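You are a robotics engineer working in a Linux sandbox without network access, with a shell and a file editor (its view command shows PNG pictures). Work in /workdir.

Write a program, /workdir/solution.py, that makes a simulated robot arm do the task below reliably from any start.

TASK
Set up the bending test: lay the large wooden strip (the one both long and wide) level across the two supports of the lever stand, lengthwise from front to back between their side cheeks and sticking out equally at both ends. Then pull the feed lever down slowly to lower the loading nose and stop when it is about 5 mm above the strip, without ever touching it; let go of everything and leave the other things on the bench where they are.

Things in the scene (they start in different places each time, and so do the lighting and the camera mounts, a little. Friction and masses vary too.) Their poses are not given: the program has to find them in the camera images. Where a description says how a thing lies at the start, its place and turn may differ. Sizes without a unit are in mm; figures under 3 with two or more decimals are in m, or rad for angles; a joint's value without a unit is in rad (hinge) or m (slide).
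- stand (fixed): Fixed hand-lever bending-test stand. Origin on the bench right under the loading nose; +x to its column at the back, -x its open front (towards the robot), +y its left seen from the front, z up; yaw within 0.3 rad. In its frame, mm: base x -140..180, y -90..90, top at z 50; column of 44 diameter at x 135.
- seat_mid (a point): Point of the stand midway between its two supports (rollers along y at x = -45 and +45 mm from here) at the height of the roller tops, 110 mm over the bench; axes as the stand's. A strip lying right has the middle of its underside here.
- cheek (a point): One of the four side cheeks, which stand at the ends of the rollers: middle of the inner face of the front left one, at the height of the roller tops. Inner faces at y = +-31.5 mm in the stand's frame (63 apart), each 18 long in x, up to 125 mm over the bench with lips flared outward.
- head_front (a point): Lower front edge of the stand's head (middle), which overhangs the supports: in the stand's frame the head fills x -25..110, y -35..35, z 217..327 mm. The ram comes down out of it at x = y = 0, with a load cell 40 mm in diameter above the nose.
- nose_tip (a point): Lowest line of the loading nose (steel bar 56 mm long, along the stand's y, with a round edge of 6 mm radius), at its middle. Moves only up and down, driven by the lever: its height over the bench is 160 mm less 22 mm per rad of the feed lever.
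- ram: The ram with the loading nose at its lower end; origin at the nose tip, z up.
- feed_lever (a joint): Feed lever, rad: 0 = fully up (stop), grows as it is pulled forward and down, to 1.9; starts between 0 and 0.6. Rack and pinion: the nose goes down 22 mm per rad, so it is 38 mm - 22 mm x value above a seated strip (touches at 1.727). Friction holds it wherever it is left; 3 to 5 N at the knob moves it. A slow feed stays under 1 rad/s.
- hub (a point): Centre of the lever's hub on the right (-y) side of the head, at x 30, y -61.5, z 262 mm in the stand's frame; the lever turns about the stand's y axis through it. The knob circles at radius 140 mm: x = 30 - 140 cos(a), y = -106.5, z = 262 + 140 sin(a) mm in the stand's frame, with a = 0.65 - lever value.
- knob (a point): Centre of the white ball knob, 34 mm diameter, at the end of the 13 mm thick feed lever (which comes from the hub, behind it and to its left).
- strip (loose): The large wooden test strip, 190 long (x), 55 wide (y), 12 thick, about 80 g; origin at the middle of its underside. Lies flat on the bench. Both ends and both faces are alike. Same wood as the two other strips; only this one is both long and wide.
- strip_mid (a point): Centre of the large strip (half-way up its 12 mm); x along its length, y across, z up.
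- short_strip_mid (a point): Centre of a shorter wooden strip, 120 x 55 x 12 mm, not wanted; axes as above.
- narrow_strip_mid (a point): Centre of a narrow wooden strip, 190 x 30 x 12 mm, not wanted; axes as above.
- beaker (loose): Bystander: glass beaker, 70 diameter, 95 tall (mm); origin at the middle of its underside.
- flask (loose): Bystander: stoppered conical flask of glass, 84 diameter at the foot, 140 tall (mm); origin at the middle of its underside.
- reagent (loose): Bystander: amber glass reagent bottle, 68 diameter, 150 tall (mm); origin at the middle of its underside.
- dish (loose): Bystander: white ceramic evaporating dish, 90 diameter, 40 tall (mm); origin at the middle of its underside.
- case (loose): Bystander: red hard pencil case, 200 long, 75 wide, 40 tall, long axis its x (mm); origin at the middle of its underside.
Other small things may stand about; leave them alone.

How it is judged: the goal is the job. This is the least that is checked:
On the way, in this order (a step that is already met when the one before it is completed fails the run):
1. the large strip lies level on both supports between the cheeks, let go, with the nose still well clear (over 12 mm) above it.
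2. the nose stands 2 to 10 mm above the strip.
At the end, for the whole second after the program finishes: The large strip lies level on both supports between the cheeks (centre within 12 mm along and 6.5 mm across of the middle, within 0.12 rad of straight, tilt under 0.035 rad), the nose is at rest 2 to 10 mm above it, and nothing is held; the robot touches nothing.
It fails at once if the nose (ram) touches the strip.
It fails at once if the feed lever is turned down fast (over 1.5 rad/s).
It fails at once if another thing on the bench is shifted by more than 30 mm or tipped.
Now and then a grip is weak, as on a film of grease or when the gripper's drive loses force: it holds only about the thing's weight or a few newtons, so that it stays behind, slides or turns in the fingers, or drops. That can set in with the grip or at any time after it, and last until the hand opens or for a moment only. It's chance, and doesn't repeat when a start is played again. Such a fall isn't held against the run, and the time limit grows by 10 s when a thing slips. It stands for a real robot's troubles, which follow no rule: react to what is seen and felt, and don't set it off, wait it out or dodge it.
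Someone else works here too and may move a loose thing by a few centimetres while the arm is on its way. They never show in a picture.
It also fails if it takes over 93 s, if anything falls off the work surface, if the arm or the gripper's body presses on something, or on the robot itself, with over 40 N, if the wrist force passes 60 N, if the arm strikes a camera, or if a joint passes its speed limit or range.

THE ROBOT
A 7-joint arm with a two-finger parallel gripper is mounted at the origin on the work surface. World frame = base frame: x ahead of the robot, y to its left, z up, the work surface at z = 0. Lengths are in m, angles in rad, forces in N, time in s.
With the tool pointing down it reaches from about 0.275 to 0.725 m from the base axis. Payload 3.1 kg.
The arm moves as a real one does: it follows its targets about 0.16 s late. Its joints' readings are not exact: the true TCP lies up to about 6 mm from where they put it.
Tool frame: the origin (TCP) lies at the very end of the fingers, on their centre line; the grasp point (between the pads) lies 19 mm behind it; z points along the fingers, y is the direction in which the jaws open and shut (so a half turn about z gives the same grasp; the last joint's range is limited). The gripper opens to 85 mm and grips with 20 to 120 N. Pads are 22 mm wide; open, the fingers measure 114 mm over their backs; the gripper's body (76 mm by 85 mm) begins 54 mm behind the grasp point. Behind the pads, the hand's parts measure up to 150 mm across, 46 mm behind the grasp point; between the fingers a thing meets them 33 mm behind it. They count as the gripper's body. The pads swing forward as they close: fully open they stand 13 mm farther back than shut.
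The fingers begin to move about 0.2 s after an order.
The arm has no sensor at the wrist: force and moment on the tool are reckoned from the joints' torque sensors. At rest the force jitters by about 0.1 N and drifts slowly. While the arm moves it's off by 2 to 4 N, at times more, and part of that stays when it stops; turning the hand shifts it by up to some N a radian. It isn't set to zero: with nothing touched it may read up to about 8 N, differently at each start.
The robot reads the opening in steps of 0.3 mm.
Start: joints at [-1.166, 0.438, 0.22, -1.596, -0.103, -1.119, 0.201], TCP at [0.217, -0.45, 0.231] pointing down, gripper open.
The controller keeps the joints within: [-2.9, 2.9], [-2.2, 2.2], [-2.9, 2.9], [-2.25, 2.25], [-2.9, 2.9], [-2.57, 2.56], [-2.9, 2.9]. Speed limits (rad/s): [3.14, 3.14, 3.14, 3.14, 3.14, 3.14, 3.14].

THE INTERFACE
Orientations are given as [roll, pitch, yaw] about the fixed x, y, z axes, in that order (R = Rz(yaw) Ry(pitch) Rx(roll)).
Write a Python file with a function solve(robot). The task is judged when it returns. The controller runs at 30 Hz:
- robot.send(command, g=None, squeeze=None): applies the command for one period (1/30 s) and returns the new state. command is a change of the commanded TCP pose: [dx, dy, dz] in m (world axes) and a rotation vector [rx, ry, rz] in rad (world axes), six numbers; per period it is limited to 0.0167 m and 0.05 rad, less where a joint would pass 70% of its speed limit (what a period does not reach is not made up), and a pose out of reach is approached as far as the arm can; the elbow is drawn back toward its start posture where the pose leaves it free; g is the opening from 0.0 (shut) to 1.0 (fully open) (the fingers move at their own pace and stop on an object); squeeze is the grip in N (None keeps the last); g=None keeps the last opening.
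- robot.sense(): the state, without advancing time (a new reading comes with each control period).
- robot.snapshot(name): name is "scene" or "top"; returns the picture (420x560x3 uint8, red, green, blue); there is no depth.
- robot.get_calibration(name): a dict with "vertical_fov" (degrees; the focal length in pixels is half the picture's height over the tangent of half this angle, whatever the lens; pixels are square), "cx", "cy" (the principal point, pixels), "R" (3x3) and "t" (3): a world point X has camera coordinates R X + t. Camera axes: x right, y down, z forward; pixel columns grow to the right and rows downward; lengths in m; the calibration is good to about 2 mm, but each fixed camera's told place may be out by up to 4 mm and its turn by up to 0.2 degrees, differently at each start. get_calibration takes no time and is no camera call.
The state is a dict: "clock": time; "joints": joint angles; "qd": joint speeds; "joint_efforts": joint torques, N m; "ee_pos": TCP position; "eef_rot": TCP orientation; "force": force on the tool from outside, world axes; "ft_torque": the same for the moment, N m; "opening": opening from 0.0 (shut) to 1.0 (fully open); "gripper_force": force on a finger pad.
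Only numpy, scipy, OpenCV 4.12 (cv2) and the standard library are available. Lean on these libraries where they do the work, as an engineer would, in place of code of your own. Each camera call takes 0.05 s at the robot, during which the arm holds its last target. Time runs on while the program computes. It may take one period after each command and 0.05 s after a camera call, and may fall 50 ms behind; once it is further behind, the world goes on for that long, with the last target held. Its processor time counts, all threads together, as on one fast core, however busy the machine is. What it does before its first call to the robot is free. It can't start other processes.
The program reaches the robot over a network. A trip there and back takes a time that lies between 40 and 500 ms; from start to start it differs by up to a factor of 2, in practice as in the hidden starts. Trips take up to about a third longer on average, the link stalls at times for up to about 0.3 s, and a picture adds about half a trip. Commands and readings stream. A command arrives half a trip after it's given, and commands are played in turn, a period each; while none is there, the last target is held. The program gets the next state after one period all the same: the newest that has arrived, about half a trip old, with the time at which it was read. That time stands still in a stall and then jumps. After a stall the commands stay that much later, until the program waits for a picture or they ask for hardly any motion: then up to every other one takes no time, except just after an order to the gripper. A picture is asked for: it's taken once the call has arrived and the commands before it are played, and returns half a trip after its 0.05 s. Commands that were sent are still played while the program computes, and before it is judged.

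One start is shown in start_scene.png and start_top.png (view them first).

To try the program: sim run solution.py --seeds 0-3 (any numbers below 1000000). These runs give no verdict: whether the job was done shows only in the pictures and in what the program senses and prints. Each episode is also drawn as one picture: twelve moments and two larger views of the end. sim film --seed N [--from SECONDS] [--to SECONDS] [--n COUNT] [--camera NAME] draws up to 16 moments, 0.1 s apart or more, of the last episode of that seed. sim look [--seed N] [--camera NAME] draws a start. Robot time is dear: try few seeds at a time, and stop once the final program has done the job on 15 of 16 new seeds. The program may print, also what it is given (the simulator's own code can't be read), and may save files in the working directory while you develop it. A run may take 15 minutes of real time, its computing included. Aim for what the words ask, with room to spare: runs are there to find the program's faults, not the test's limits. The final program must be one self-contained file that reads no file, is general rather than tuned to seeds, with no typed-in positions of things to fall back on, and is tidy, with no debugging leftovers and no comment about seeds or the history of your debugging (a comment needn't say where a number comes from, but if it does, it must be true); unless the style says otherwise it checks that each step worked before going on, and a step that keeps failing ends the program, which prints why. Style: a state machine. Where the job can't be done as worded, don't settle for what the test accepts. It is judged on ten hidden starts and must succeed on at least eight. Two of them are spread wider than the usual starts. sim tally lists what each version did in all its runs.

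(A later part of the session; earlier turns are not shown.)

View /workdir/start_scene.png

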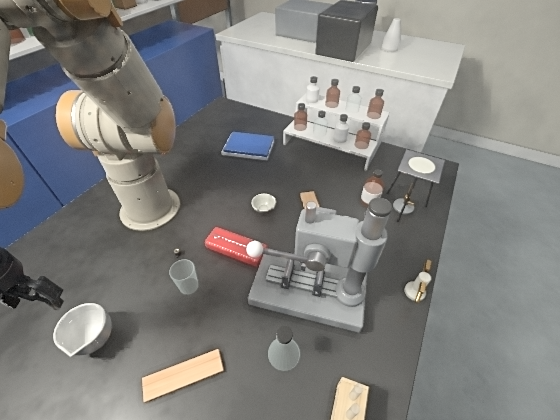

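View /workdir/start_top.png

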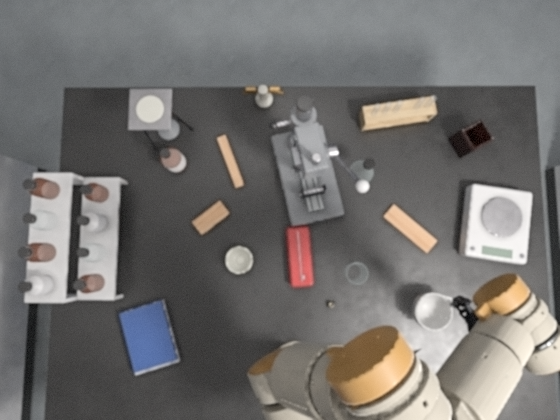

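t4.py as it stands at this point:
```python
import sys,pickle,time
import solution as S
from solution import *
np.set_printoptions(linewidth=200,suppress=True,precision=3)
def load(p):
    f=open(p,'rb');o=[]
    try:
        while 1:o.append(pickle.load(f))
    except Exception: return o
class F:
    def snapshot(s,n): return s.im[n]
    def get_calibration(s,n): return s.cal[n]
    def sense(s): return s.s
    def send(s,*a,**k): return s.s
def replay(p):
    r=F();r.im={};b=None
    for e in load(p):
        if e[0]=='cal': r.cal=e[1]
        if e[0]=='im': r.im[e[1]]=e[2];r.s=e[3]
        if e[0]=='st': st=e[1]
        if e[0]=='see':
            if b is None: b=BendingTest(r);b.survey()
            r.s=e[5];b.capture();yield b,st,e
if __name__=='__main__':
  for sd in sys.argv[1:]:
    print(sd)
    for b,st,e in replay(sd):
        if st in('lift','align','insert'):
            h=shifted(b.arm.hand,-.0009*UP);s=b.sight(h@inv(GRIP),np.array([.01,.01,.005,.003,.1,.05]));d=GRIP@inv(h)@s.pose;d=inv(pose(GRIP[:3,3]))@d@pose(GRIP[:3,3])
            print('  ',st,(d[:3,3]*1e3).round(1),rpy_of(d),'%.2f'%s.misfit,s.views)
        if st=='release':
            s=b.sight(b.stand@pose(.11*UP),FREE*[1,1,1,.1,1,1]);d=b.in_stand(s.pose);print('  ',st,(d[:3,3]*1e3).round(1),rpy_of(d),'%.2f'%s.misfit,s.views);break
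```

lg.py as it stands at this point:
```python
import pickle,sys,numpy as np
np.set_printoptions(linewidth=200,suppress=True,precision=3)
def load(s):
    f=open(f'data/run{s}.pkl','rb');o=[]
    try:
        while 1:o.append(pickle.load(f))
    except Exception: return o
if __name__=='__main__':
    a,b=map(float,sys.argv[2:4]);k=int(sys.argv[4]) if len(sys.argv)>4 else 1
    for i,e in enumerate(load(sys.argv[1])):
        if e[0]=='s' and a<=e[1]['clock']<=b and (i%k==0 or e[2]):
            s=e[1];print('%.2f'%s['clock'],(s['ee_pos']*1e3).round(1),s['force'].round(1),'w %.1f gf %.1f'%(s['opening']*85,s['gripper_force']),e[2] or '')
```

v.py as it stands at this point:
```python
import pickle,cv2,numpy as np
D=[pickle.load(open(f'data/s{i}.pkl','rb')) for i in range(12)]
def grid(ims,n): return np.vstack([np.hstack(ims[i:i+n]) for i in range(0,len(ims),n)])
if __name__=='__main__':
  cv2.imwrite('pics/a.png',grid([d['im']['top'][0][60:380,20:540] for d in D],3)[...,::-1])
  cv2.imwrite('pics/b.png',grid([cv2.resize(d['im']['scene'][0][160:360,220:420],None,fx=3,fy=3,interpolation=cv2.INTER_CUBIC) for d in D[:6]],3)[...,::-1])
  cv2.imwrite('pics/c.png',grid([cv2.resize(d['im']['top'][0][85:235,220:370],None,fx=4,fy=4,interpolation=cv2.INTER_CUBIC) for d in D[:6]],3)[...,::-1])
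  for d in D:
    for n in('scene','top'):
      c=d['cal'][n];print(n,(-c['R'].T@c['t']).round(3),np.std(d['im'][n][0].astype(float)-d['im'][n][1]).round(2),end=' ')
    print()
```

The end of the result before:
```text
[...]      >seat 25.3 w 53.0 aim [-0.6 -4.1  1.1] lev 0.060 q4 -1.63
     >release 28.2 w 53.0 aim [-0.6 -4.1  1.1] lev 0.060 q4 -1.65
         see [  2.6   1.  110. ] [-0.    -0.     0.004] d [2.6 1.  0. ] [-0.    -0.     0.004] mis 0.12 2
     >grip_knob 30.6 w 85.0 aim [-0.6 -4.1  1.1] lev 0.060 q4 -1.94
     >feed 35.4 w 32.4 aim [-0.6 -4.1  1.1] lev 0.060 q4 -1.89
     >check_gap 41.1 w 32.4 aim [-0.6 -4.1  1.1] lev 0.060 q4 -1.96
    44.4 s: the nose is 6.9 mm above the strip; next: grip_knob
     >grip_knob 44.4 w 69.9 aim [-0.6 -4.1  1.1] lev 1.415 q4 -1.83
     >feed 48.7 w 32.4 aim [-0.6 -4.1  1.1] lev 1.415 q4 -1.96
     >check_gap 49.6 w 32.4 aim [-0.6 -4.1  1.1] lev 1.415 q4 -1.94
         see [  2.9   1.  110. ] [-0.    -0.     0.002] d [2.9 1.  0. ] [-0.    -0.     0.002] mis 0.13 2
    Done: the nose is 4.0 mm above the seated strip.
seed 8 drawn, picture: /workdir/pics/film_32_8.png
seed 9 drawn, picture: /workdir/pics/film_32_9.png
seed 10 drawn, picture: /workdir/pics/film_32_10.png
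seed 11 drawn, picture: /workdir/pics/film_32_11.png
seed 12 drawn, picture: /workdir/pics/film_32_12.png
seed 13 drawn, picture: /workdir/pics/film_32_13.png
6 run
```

```bash
cd /workdir; cp data/run*.pkl old/; cat > t5.py <<'E'
from t4 import *
o=[]
for p in sys.argv[1:]:
    p,n=p.split(':');b=next(replay(p))[0];im={};k=0
    for e in load(p):
        if e[0]=='st': st=e[1]
        if e[0]=='im' and st=='check_gap' and k<int(n):
            im[e[1]]=e[2]
            if e[1]=='top':
                k+=1
                for c in b.cameras:c.image=im[c.name].astype(np.float32)
                l,m=fit_lever(b.cameras,b.stand,0,1.9);print(p,'%.3f %.2f'%(l,m),[np.array(fit_lever([c],b.stand,1,1.9)) for c in b.cameras]);col=[]
                for c in b.cameras:
                    c0=c.project(apply(b.stand,knob_centre(1.5))).round();x=cv2.resize(cv2.getRectSubPix(im[c.name],(51,51),tuple(map(float,c0))),None,fx=6,fy=6,interpolation=cv2.INTER_CUBIC)
                    for u in c.project(apply(b.stand,knob_centre(np.arange(1.2,1.8,.1)))): cv2.circle(x,tuple(np.int32((u-c0+25.5)*6)),1,(255,0,0),-1)
                    cv2.circle(x,tuple(np.int32((c.project(apply(b.stand,knob_centre(l)))-c0+25.5)*6)),2,(0,160,0),-1);col.append(x)
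                o.append(np.vstack(col))
while len(o)%6:o.append(o[0]*0)
cv2.imwrite('pics/a.png',np.vstack([np.hstack(o[i:i+6]) for i in range(0,len(o),6)])[...,::-1])
E
python t5.py old/run10.pkl:4 old/run13.pkl:2 old/run{8,9,11,12,5,3}.pkl:1; python lg.py 10 45.3 49 3; python lg.py 10 55 59 4
```

View /workdir/pics/a.png

```text
45.31 [ 583.5 -121.7  153.7] [2.7 4.4 2.7] w 69.9 gf 0.0 
45.41 [ 584.7 -122.   152.2] [2.3 4.5 2.1] w 69.9 gf 0.0 
45.51 [ 585.3 -122.   152. ] [2.7 4.1 3.1] w 69.9 gf 0.0 
45.61 [ 585.8 -122.   152.3] [2.4 4.  2.4] w 69.9 gf 0.0 
45.63 [ 585.9 -122.   152.3] [2.4 4.3 2.6] w 69.9 gf 0.0 {'g': 0.5647058823529412, 'squeeze': 20}
45.71 [ 586.1 -122.   152.5] [2.3 4.2 2.2] w 69.9 gf 0.0 
45.81 [ 586.4 -122.1  152.7] [2.1 4.3 2.4] w 69.9 gf 0.0 
45.91 [ 586.7 -122.1  152.9] [2.2 4.  2.1] w 66.6 gf 0.0 
46.01 [ 586.  -122.   152.1] [1.8 4.4 2.2] w 52.0 gf 0.0 
46.11 [ 585.8 -122.   151.8] [1.8 4.4 2.5] w 48.1 gf 0.0 {'g': 0.0, 'squeeze': None}
46.20 [ 585.7 -122.   151.7] [1.9 4.2 2.3] w 48.1 gf 0.0 
46.31 [ 585.6 -121.9  151.7] [1.8 4.1 2.4] w 48.1 gf 0.0 
46.41 [ 585.5 -121.9  151.6] [2.2 3.9 2.5] w 39.6 gf 0.0 
46.51 [ 585.1 -123.   151.7] [-0.3 -4.5  5.4] w 32.4 gf 23.6 
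46.61 [ 585.1 -123.1  151.8] [ 0.6 -2.4  3.4] w 32.4 gf 23.4 
46.70 [ 585.2 -123.1  151.8] [ 0.3 -2.2  3.6] w 32.4 gf 23.4 
46.77 [ 585.2 -123.1  151.8] [ 0.3 -2.6  3.7] w 32.4 gf 23.4 
46.87 [ 585.2 -123.1  151.8] [-0.3 -2.9  3.8] w 32.4 gf 23.5 
46.98 [ 585.2 -123.1  151.8] [-0.7 -2.2  4.2] w 32.4 gf 23.5 
47.08 [ 585.5 -123.2  151.5] [-0.6  0.3  3.8] w 32.4 gf 23.5 
47.17 [ 586.6 -123.5  150.5] [-0.3  1.8  4.3] w 32.4 gf 23.5 
47.27 [ 588.7 -123.9  148.6] [0.2 0.3 6.5] w 32.4 gf 23.6 
47.38 [ 591.  -124.4  146.6] [ 1.4 -0.8  8.4] w 32.4 gf 23.6 
47.48 [ 592.8 -124.8  145.1] [ 1.8 -0.9  9.2] w 32.4 gf 23.7 
47.58 [ 593.8 -125.   144.3] [ 1.9 -0.5  9.1] w 32.4 gf 23.7 
47.61 [ 593.9 -125.1  144.1] [ 1.8 -0.7  9.2] w 32.4 gf 23.7 {'g': 0.823529411764706, 'squeeze': None}
47.64 [ 594.  -125.1  144.1] [ 1.9 -0.5  9. ] w 32.4 gf 23.7 
47.74 [ 594.1 -125.1  144. ] [ 1.3 -0.4  8.9] w 32.4 gf 23.6 
47.84 [ 594.1 -125.1  144. ] [ 1.1 -0.7  8.7] w 32.4 gf 23.6 
47.94 [ 593.6 -123.1  142.5] [1.4 6.  2. ] w 45.4 gf 0.0 
48.03 [ 593.4 -123.5  142.5] [0.4 4.8 1.9] w 59.0 gf 0.0 
48.03 [ 593.4 -123.5  142.5] [0.4 4.8 1.9] w 59.0 gf 0.0 
48.23 [ 593.3 -123.2  142.4] [1.1 5.2 1.5] w 69.9 gf 0.0 
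48.34 [ 593.7 -123.3  142.6] [1.2 4.9 2.2] w 69.9 gf 0.0 
48.44 [ 593.9 -123.3  142.8] [0.9 5.  2.1] w 69.9 gf 0.0 
48.53 [ 593.8 -123.2  142.8] [1.  5.  2.1] w 69.9 gf 0.0 
48.63 [ 593.3 -124.3  143.2] [1.3 5.2 0.6] w 69.9 gf 0.0 
48.74 [ 590.2 -126.2  150.5] [2.5 3.7 1.9] w 69.9 gf 0.0 
48.84 [ 582.4 -124.2  161.1] [1.6 3.6 0.9] w 69.9 gf 0.0 
48.94 [ 572.9 -121.   175. ] [2.7 3.8 2.1] w 69.9 gf 0.0 
55.08 [ 602.7 -125.6  137.8] [0.8 4.4 2.5] w 69.9 gf 0.0 
55.22 [ 602.1 -125.6  136.9] [1.4 3.9 2.6] w 69.9 gf 0.0 
55.35 [ 601.9 -125.6  136.8] [1.4 4.  2.7] w 58.4 gf 0.0 
55.48 [ 601.8 -125.5  136.7] [1.2 4.  2.5] w 48.1 gf 0.0 {'g': 0.0, 'squeeze': None}
55.62 [ 601.8 -125.5  136.7] [1.3 3.8 2.7] w 48.1 gf 0.0 
55.74 [ 601.7 -125.5  136.7] [1.1 3.8 2.5] w 48.1 gf 0.0 
55.88 [ 601.7 -125.4  136.6] [1.4 3.9 2.6] w 48.1 gf 0.0 
56.02 [ 601.8 -125.4  136.6] [0.4 2.3 3.2] w 36.0 gf 1.7 
56.15 [ 601.4 -126.7  136.8] [-0.3 -0.5  4.7] w 32.4 gf 23.8 
56.27 [ 601.4 -126.7  136.8] [ 0.2 -3.   4.5] w 32.4 gf 23.9 
56.38 [ 601.4 -126.7  136.8] [-0.5 -2.9  5.2] w 32.4 gf 23.9 
56.52 [ 601.4 -126.7  136.8] [-0.2 -3.2  5.2] w 32.4 gf 23.9 
56.64 [ 601.4 -126.7  136.8] [-0.2 -3.7  4.8] w 32.4 gf 23.9 
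56.78 [ 601.4 -126.7  136.8] [ 0.2 -4.1  5.2] w 32.4 gf 23.9 
56.92 [ 601.4 -126.7  136.8] [ 1.9 -4.3  5. ] w 32.4 gf 23.9 
57.05 [ 600.4 -126.5  137.6] [ 3.9 -5.9 -0.4] w 32.4 gf 23.5 
57.18 [ 597.9 -126.   139.5] [ 5.2 -0.2 -0.3] w 32.4 gf 23.4 
57.32 [ 596.1 -125.7  141.1] [ 6.2  4.  -1.2] w 32.4 gf 23.4 
57.44 [ 594.7 -125.4  142.3] [ 5.3  3.8 -1.4] w 32.4 gf 23.3 
57.58 [ 593.9 -125.2  143. ] [ 4.9  2.1 -1.7] w 32.4 gf 23.3 
57.65 [ 593.7 -125.2  143.1] [ 4.7  1.4 -1.6] w 32.4 gf 23.3 {'g': 0.823529411764706, 'squeeze': None}
57.68 [ 593.7 -125.1  143.2] [ 4.4  1.3 -1.5] w 32.4 gf 23.3 
57.82 [ 593.5 -125.1  143.4] [ 4.1  0.6 -2.3] w 32.4 gf 23.3 
57.95 [ 593.4 -125.   143.4] [ 4.  -0.2 -2.2] w 32.4 gf 23.3 
58.08 [ 593.4 -125.   143.5] [ 4.  -1.2 -1.7] w 32.4 gf 23.4 
58.22 [ 593.8 -124.   143.8] [2.  3.7 3.1] w 49.3 gf 0.0 
58.35 [ 593.6 -123.9  143.7] [2.2 3.7 3.3] w 68.4 gf 0.0 
58.48 [ 593.4 -123.9  143.5] [2.3 3.3 3.3] w 69.9 gf 0.0 
58.62 [ 593.3 -123.9  143.5] [2.2 3.5 2.8] w 69.9 gf 0.0 
58.75 [ 593.2 -123.9  143.4] [2.1 3.5 2.9] w 69.9 gf 0.0 
58.85 [ 592.6 -124.   143.2] [2.2 3.7 2.3] w 69.9 gf 0.0 
Traceback (most recent call last):
  File "/workdir/t5.py", line 7, in <module>
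    if e[0]=='im' and st=='check_gap' and k<int(n):
                      ^^
NameError: name 'st' is not defined. Did you mean: 'set'?
```

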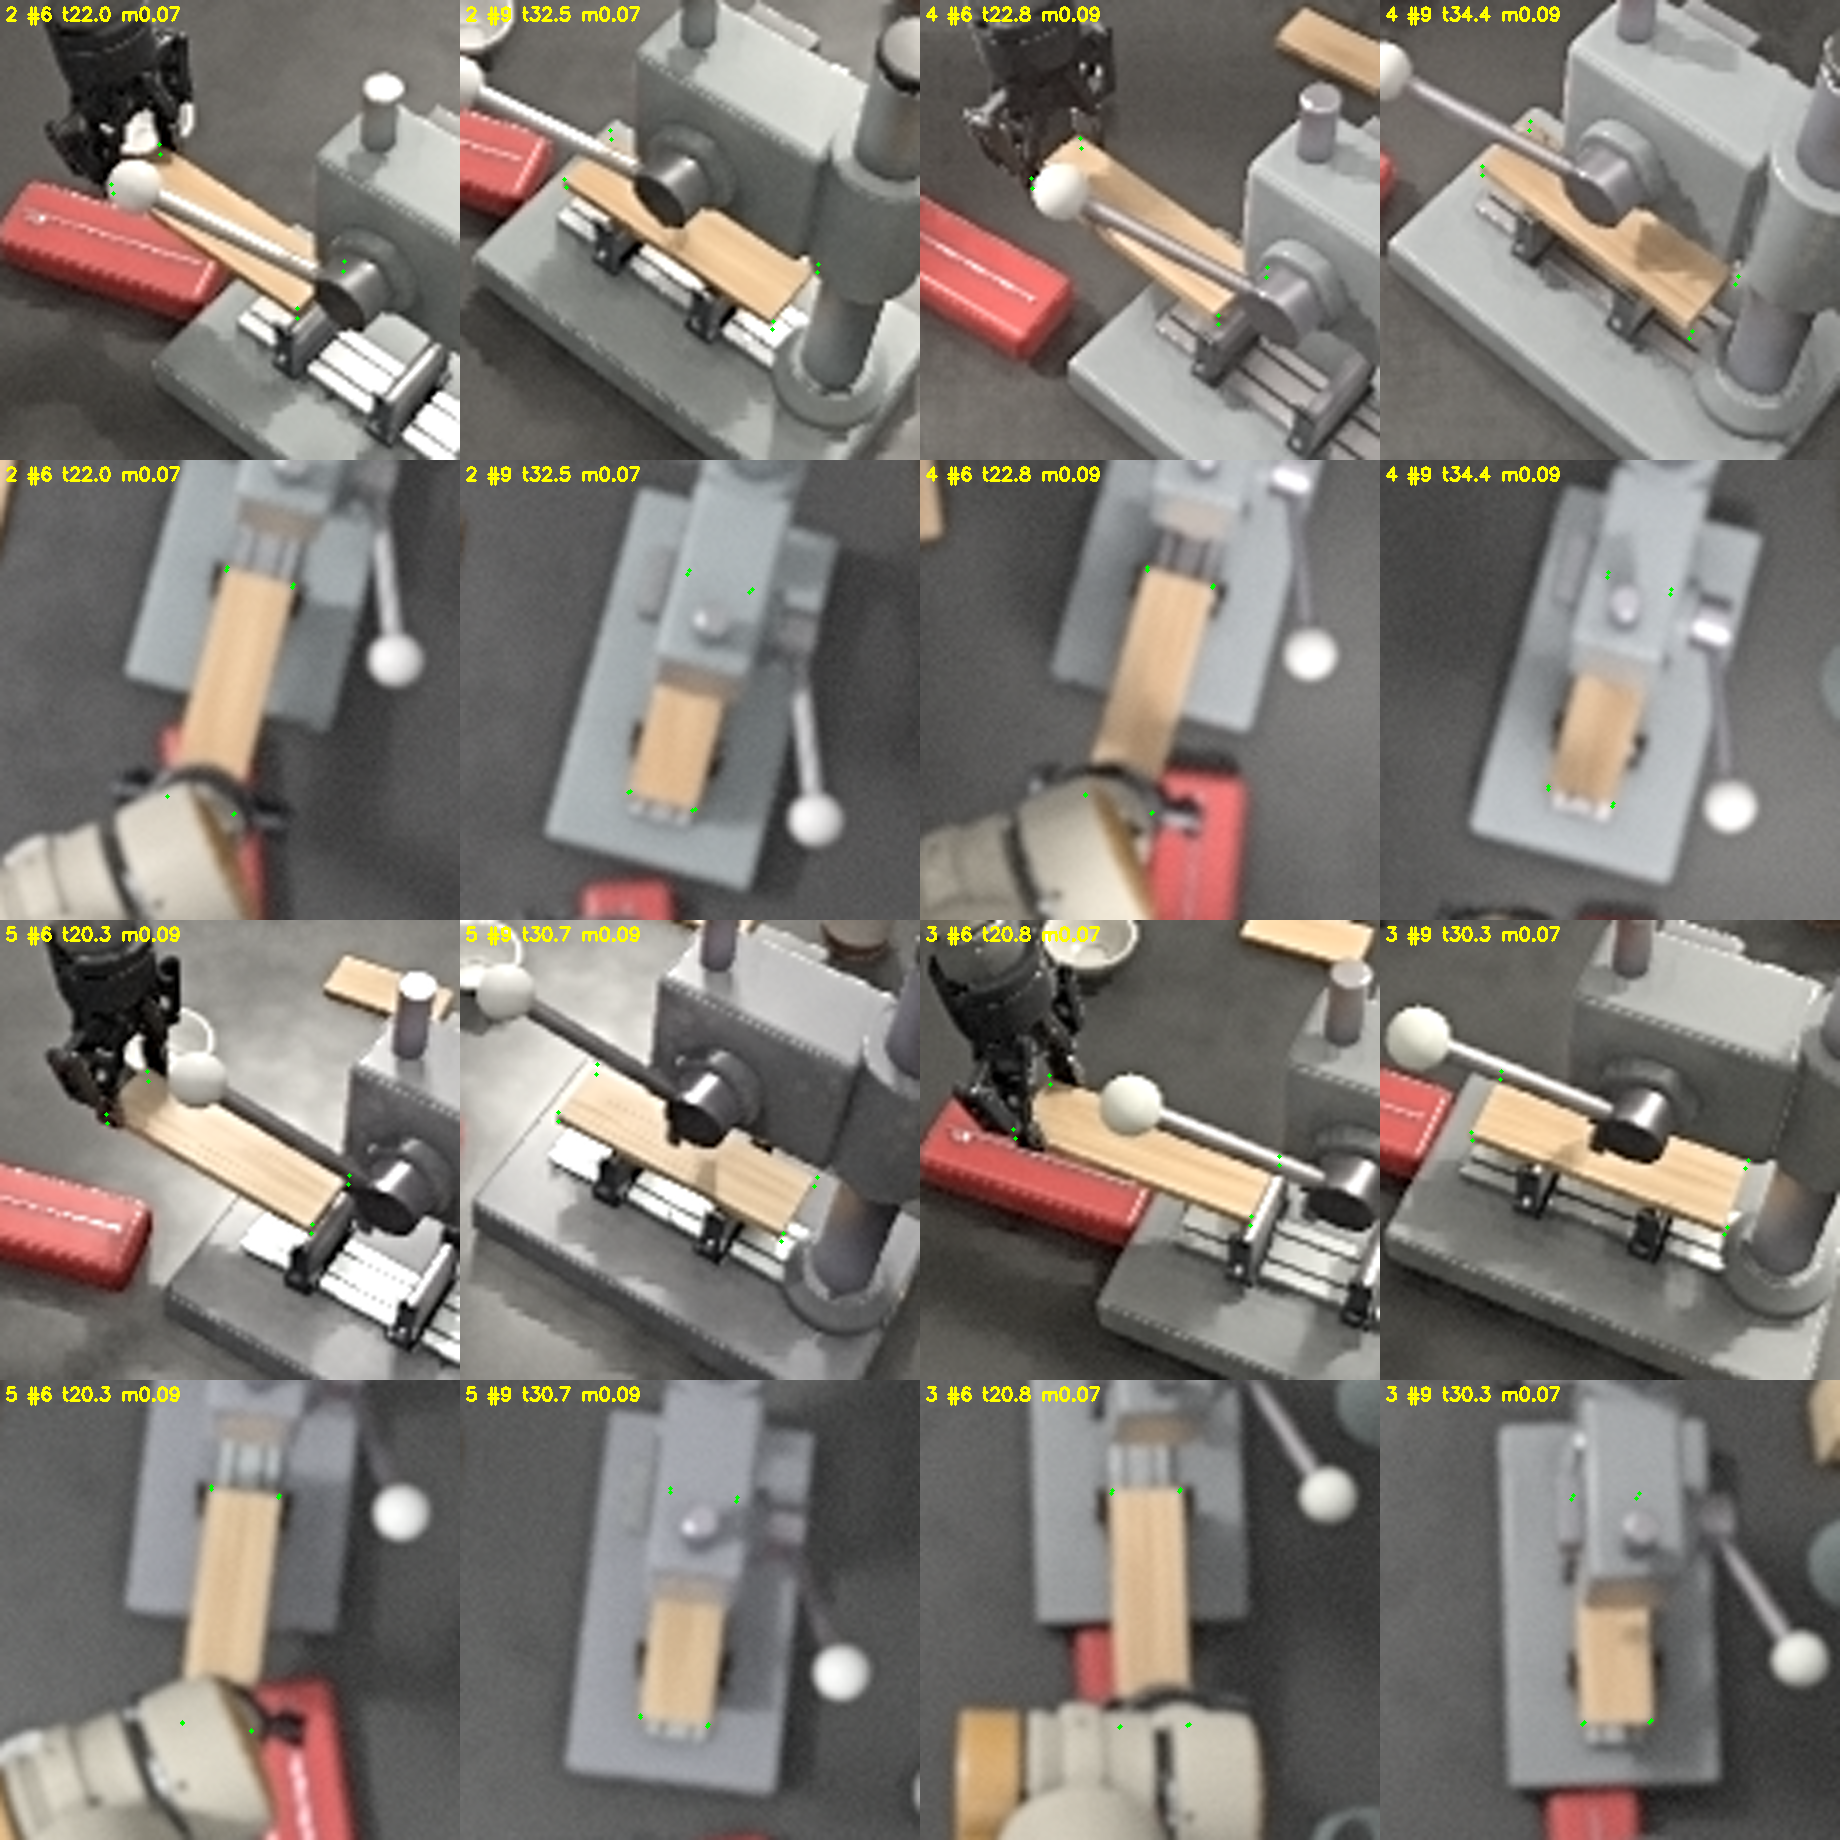

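```bash
cd /workdir; sed -i 's/im={};k=0/im={};k=0;st=0/' t5.py; python t5.py old/run10.pkl:4 old/run13.pkl:2 old/run{8,9,11,12,5,3}.pkl:1
```

View /workdir/pics/a.png

```text
old/run10.pkl 1.415 0.34 [array([1.39 , 0.213]), array([1.5  , 0.552])]
old/run10.pkl 1.575 0.34 [array([1.4  , 0.165]), array([1.575, 0.565])]
old/run10.pkl 1.420 0.34 [array([1.395, 0.211]), array([1.505, 0.56 ])]
old/run10.pkl 1.590 0.34 [array([1.75 , 0.165]), array([1.585, 0.569])]
old/run13.pkl 1.415 0.44 [array([1.4  , 0.274]), array([1.465, 0.638])]
old/run13.pkl 1.545 0.42 [array([1.415, 0.295]), array([1.555, 0.62 ])]
old/run8.pkl 1.515 0.46 [array([1.465, 0.292]), array([1.495, 0.628])]
old/run9.pkl 1.465 0.44 [array([1.45 , 0.245]), array([1.49 , 0.637])]
old/run11.pkl 1.485 0.49 [array([1.485, 0.343]), array([1.485, 0.635])]
old/run12.pkl 1.485 0.53 [array([1.485, 0.458]), array([1.48, 0.6 ])]
old/run5.pkl 1.490 0.44 [array([1.425, 0.256]), array([1.49 , 0.673])]
old/run3.pkl 1.480 0.49 [array([1.495, 0.443]), array([1.48 , 0.536])]
```

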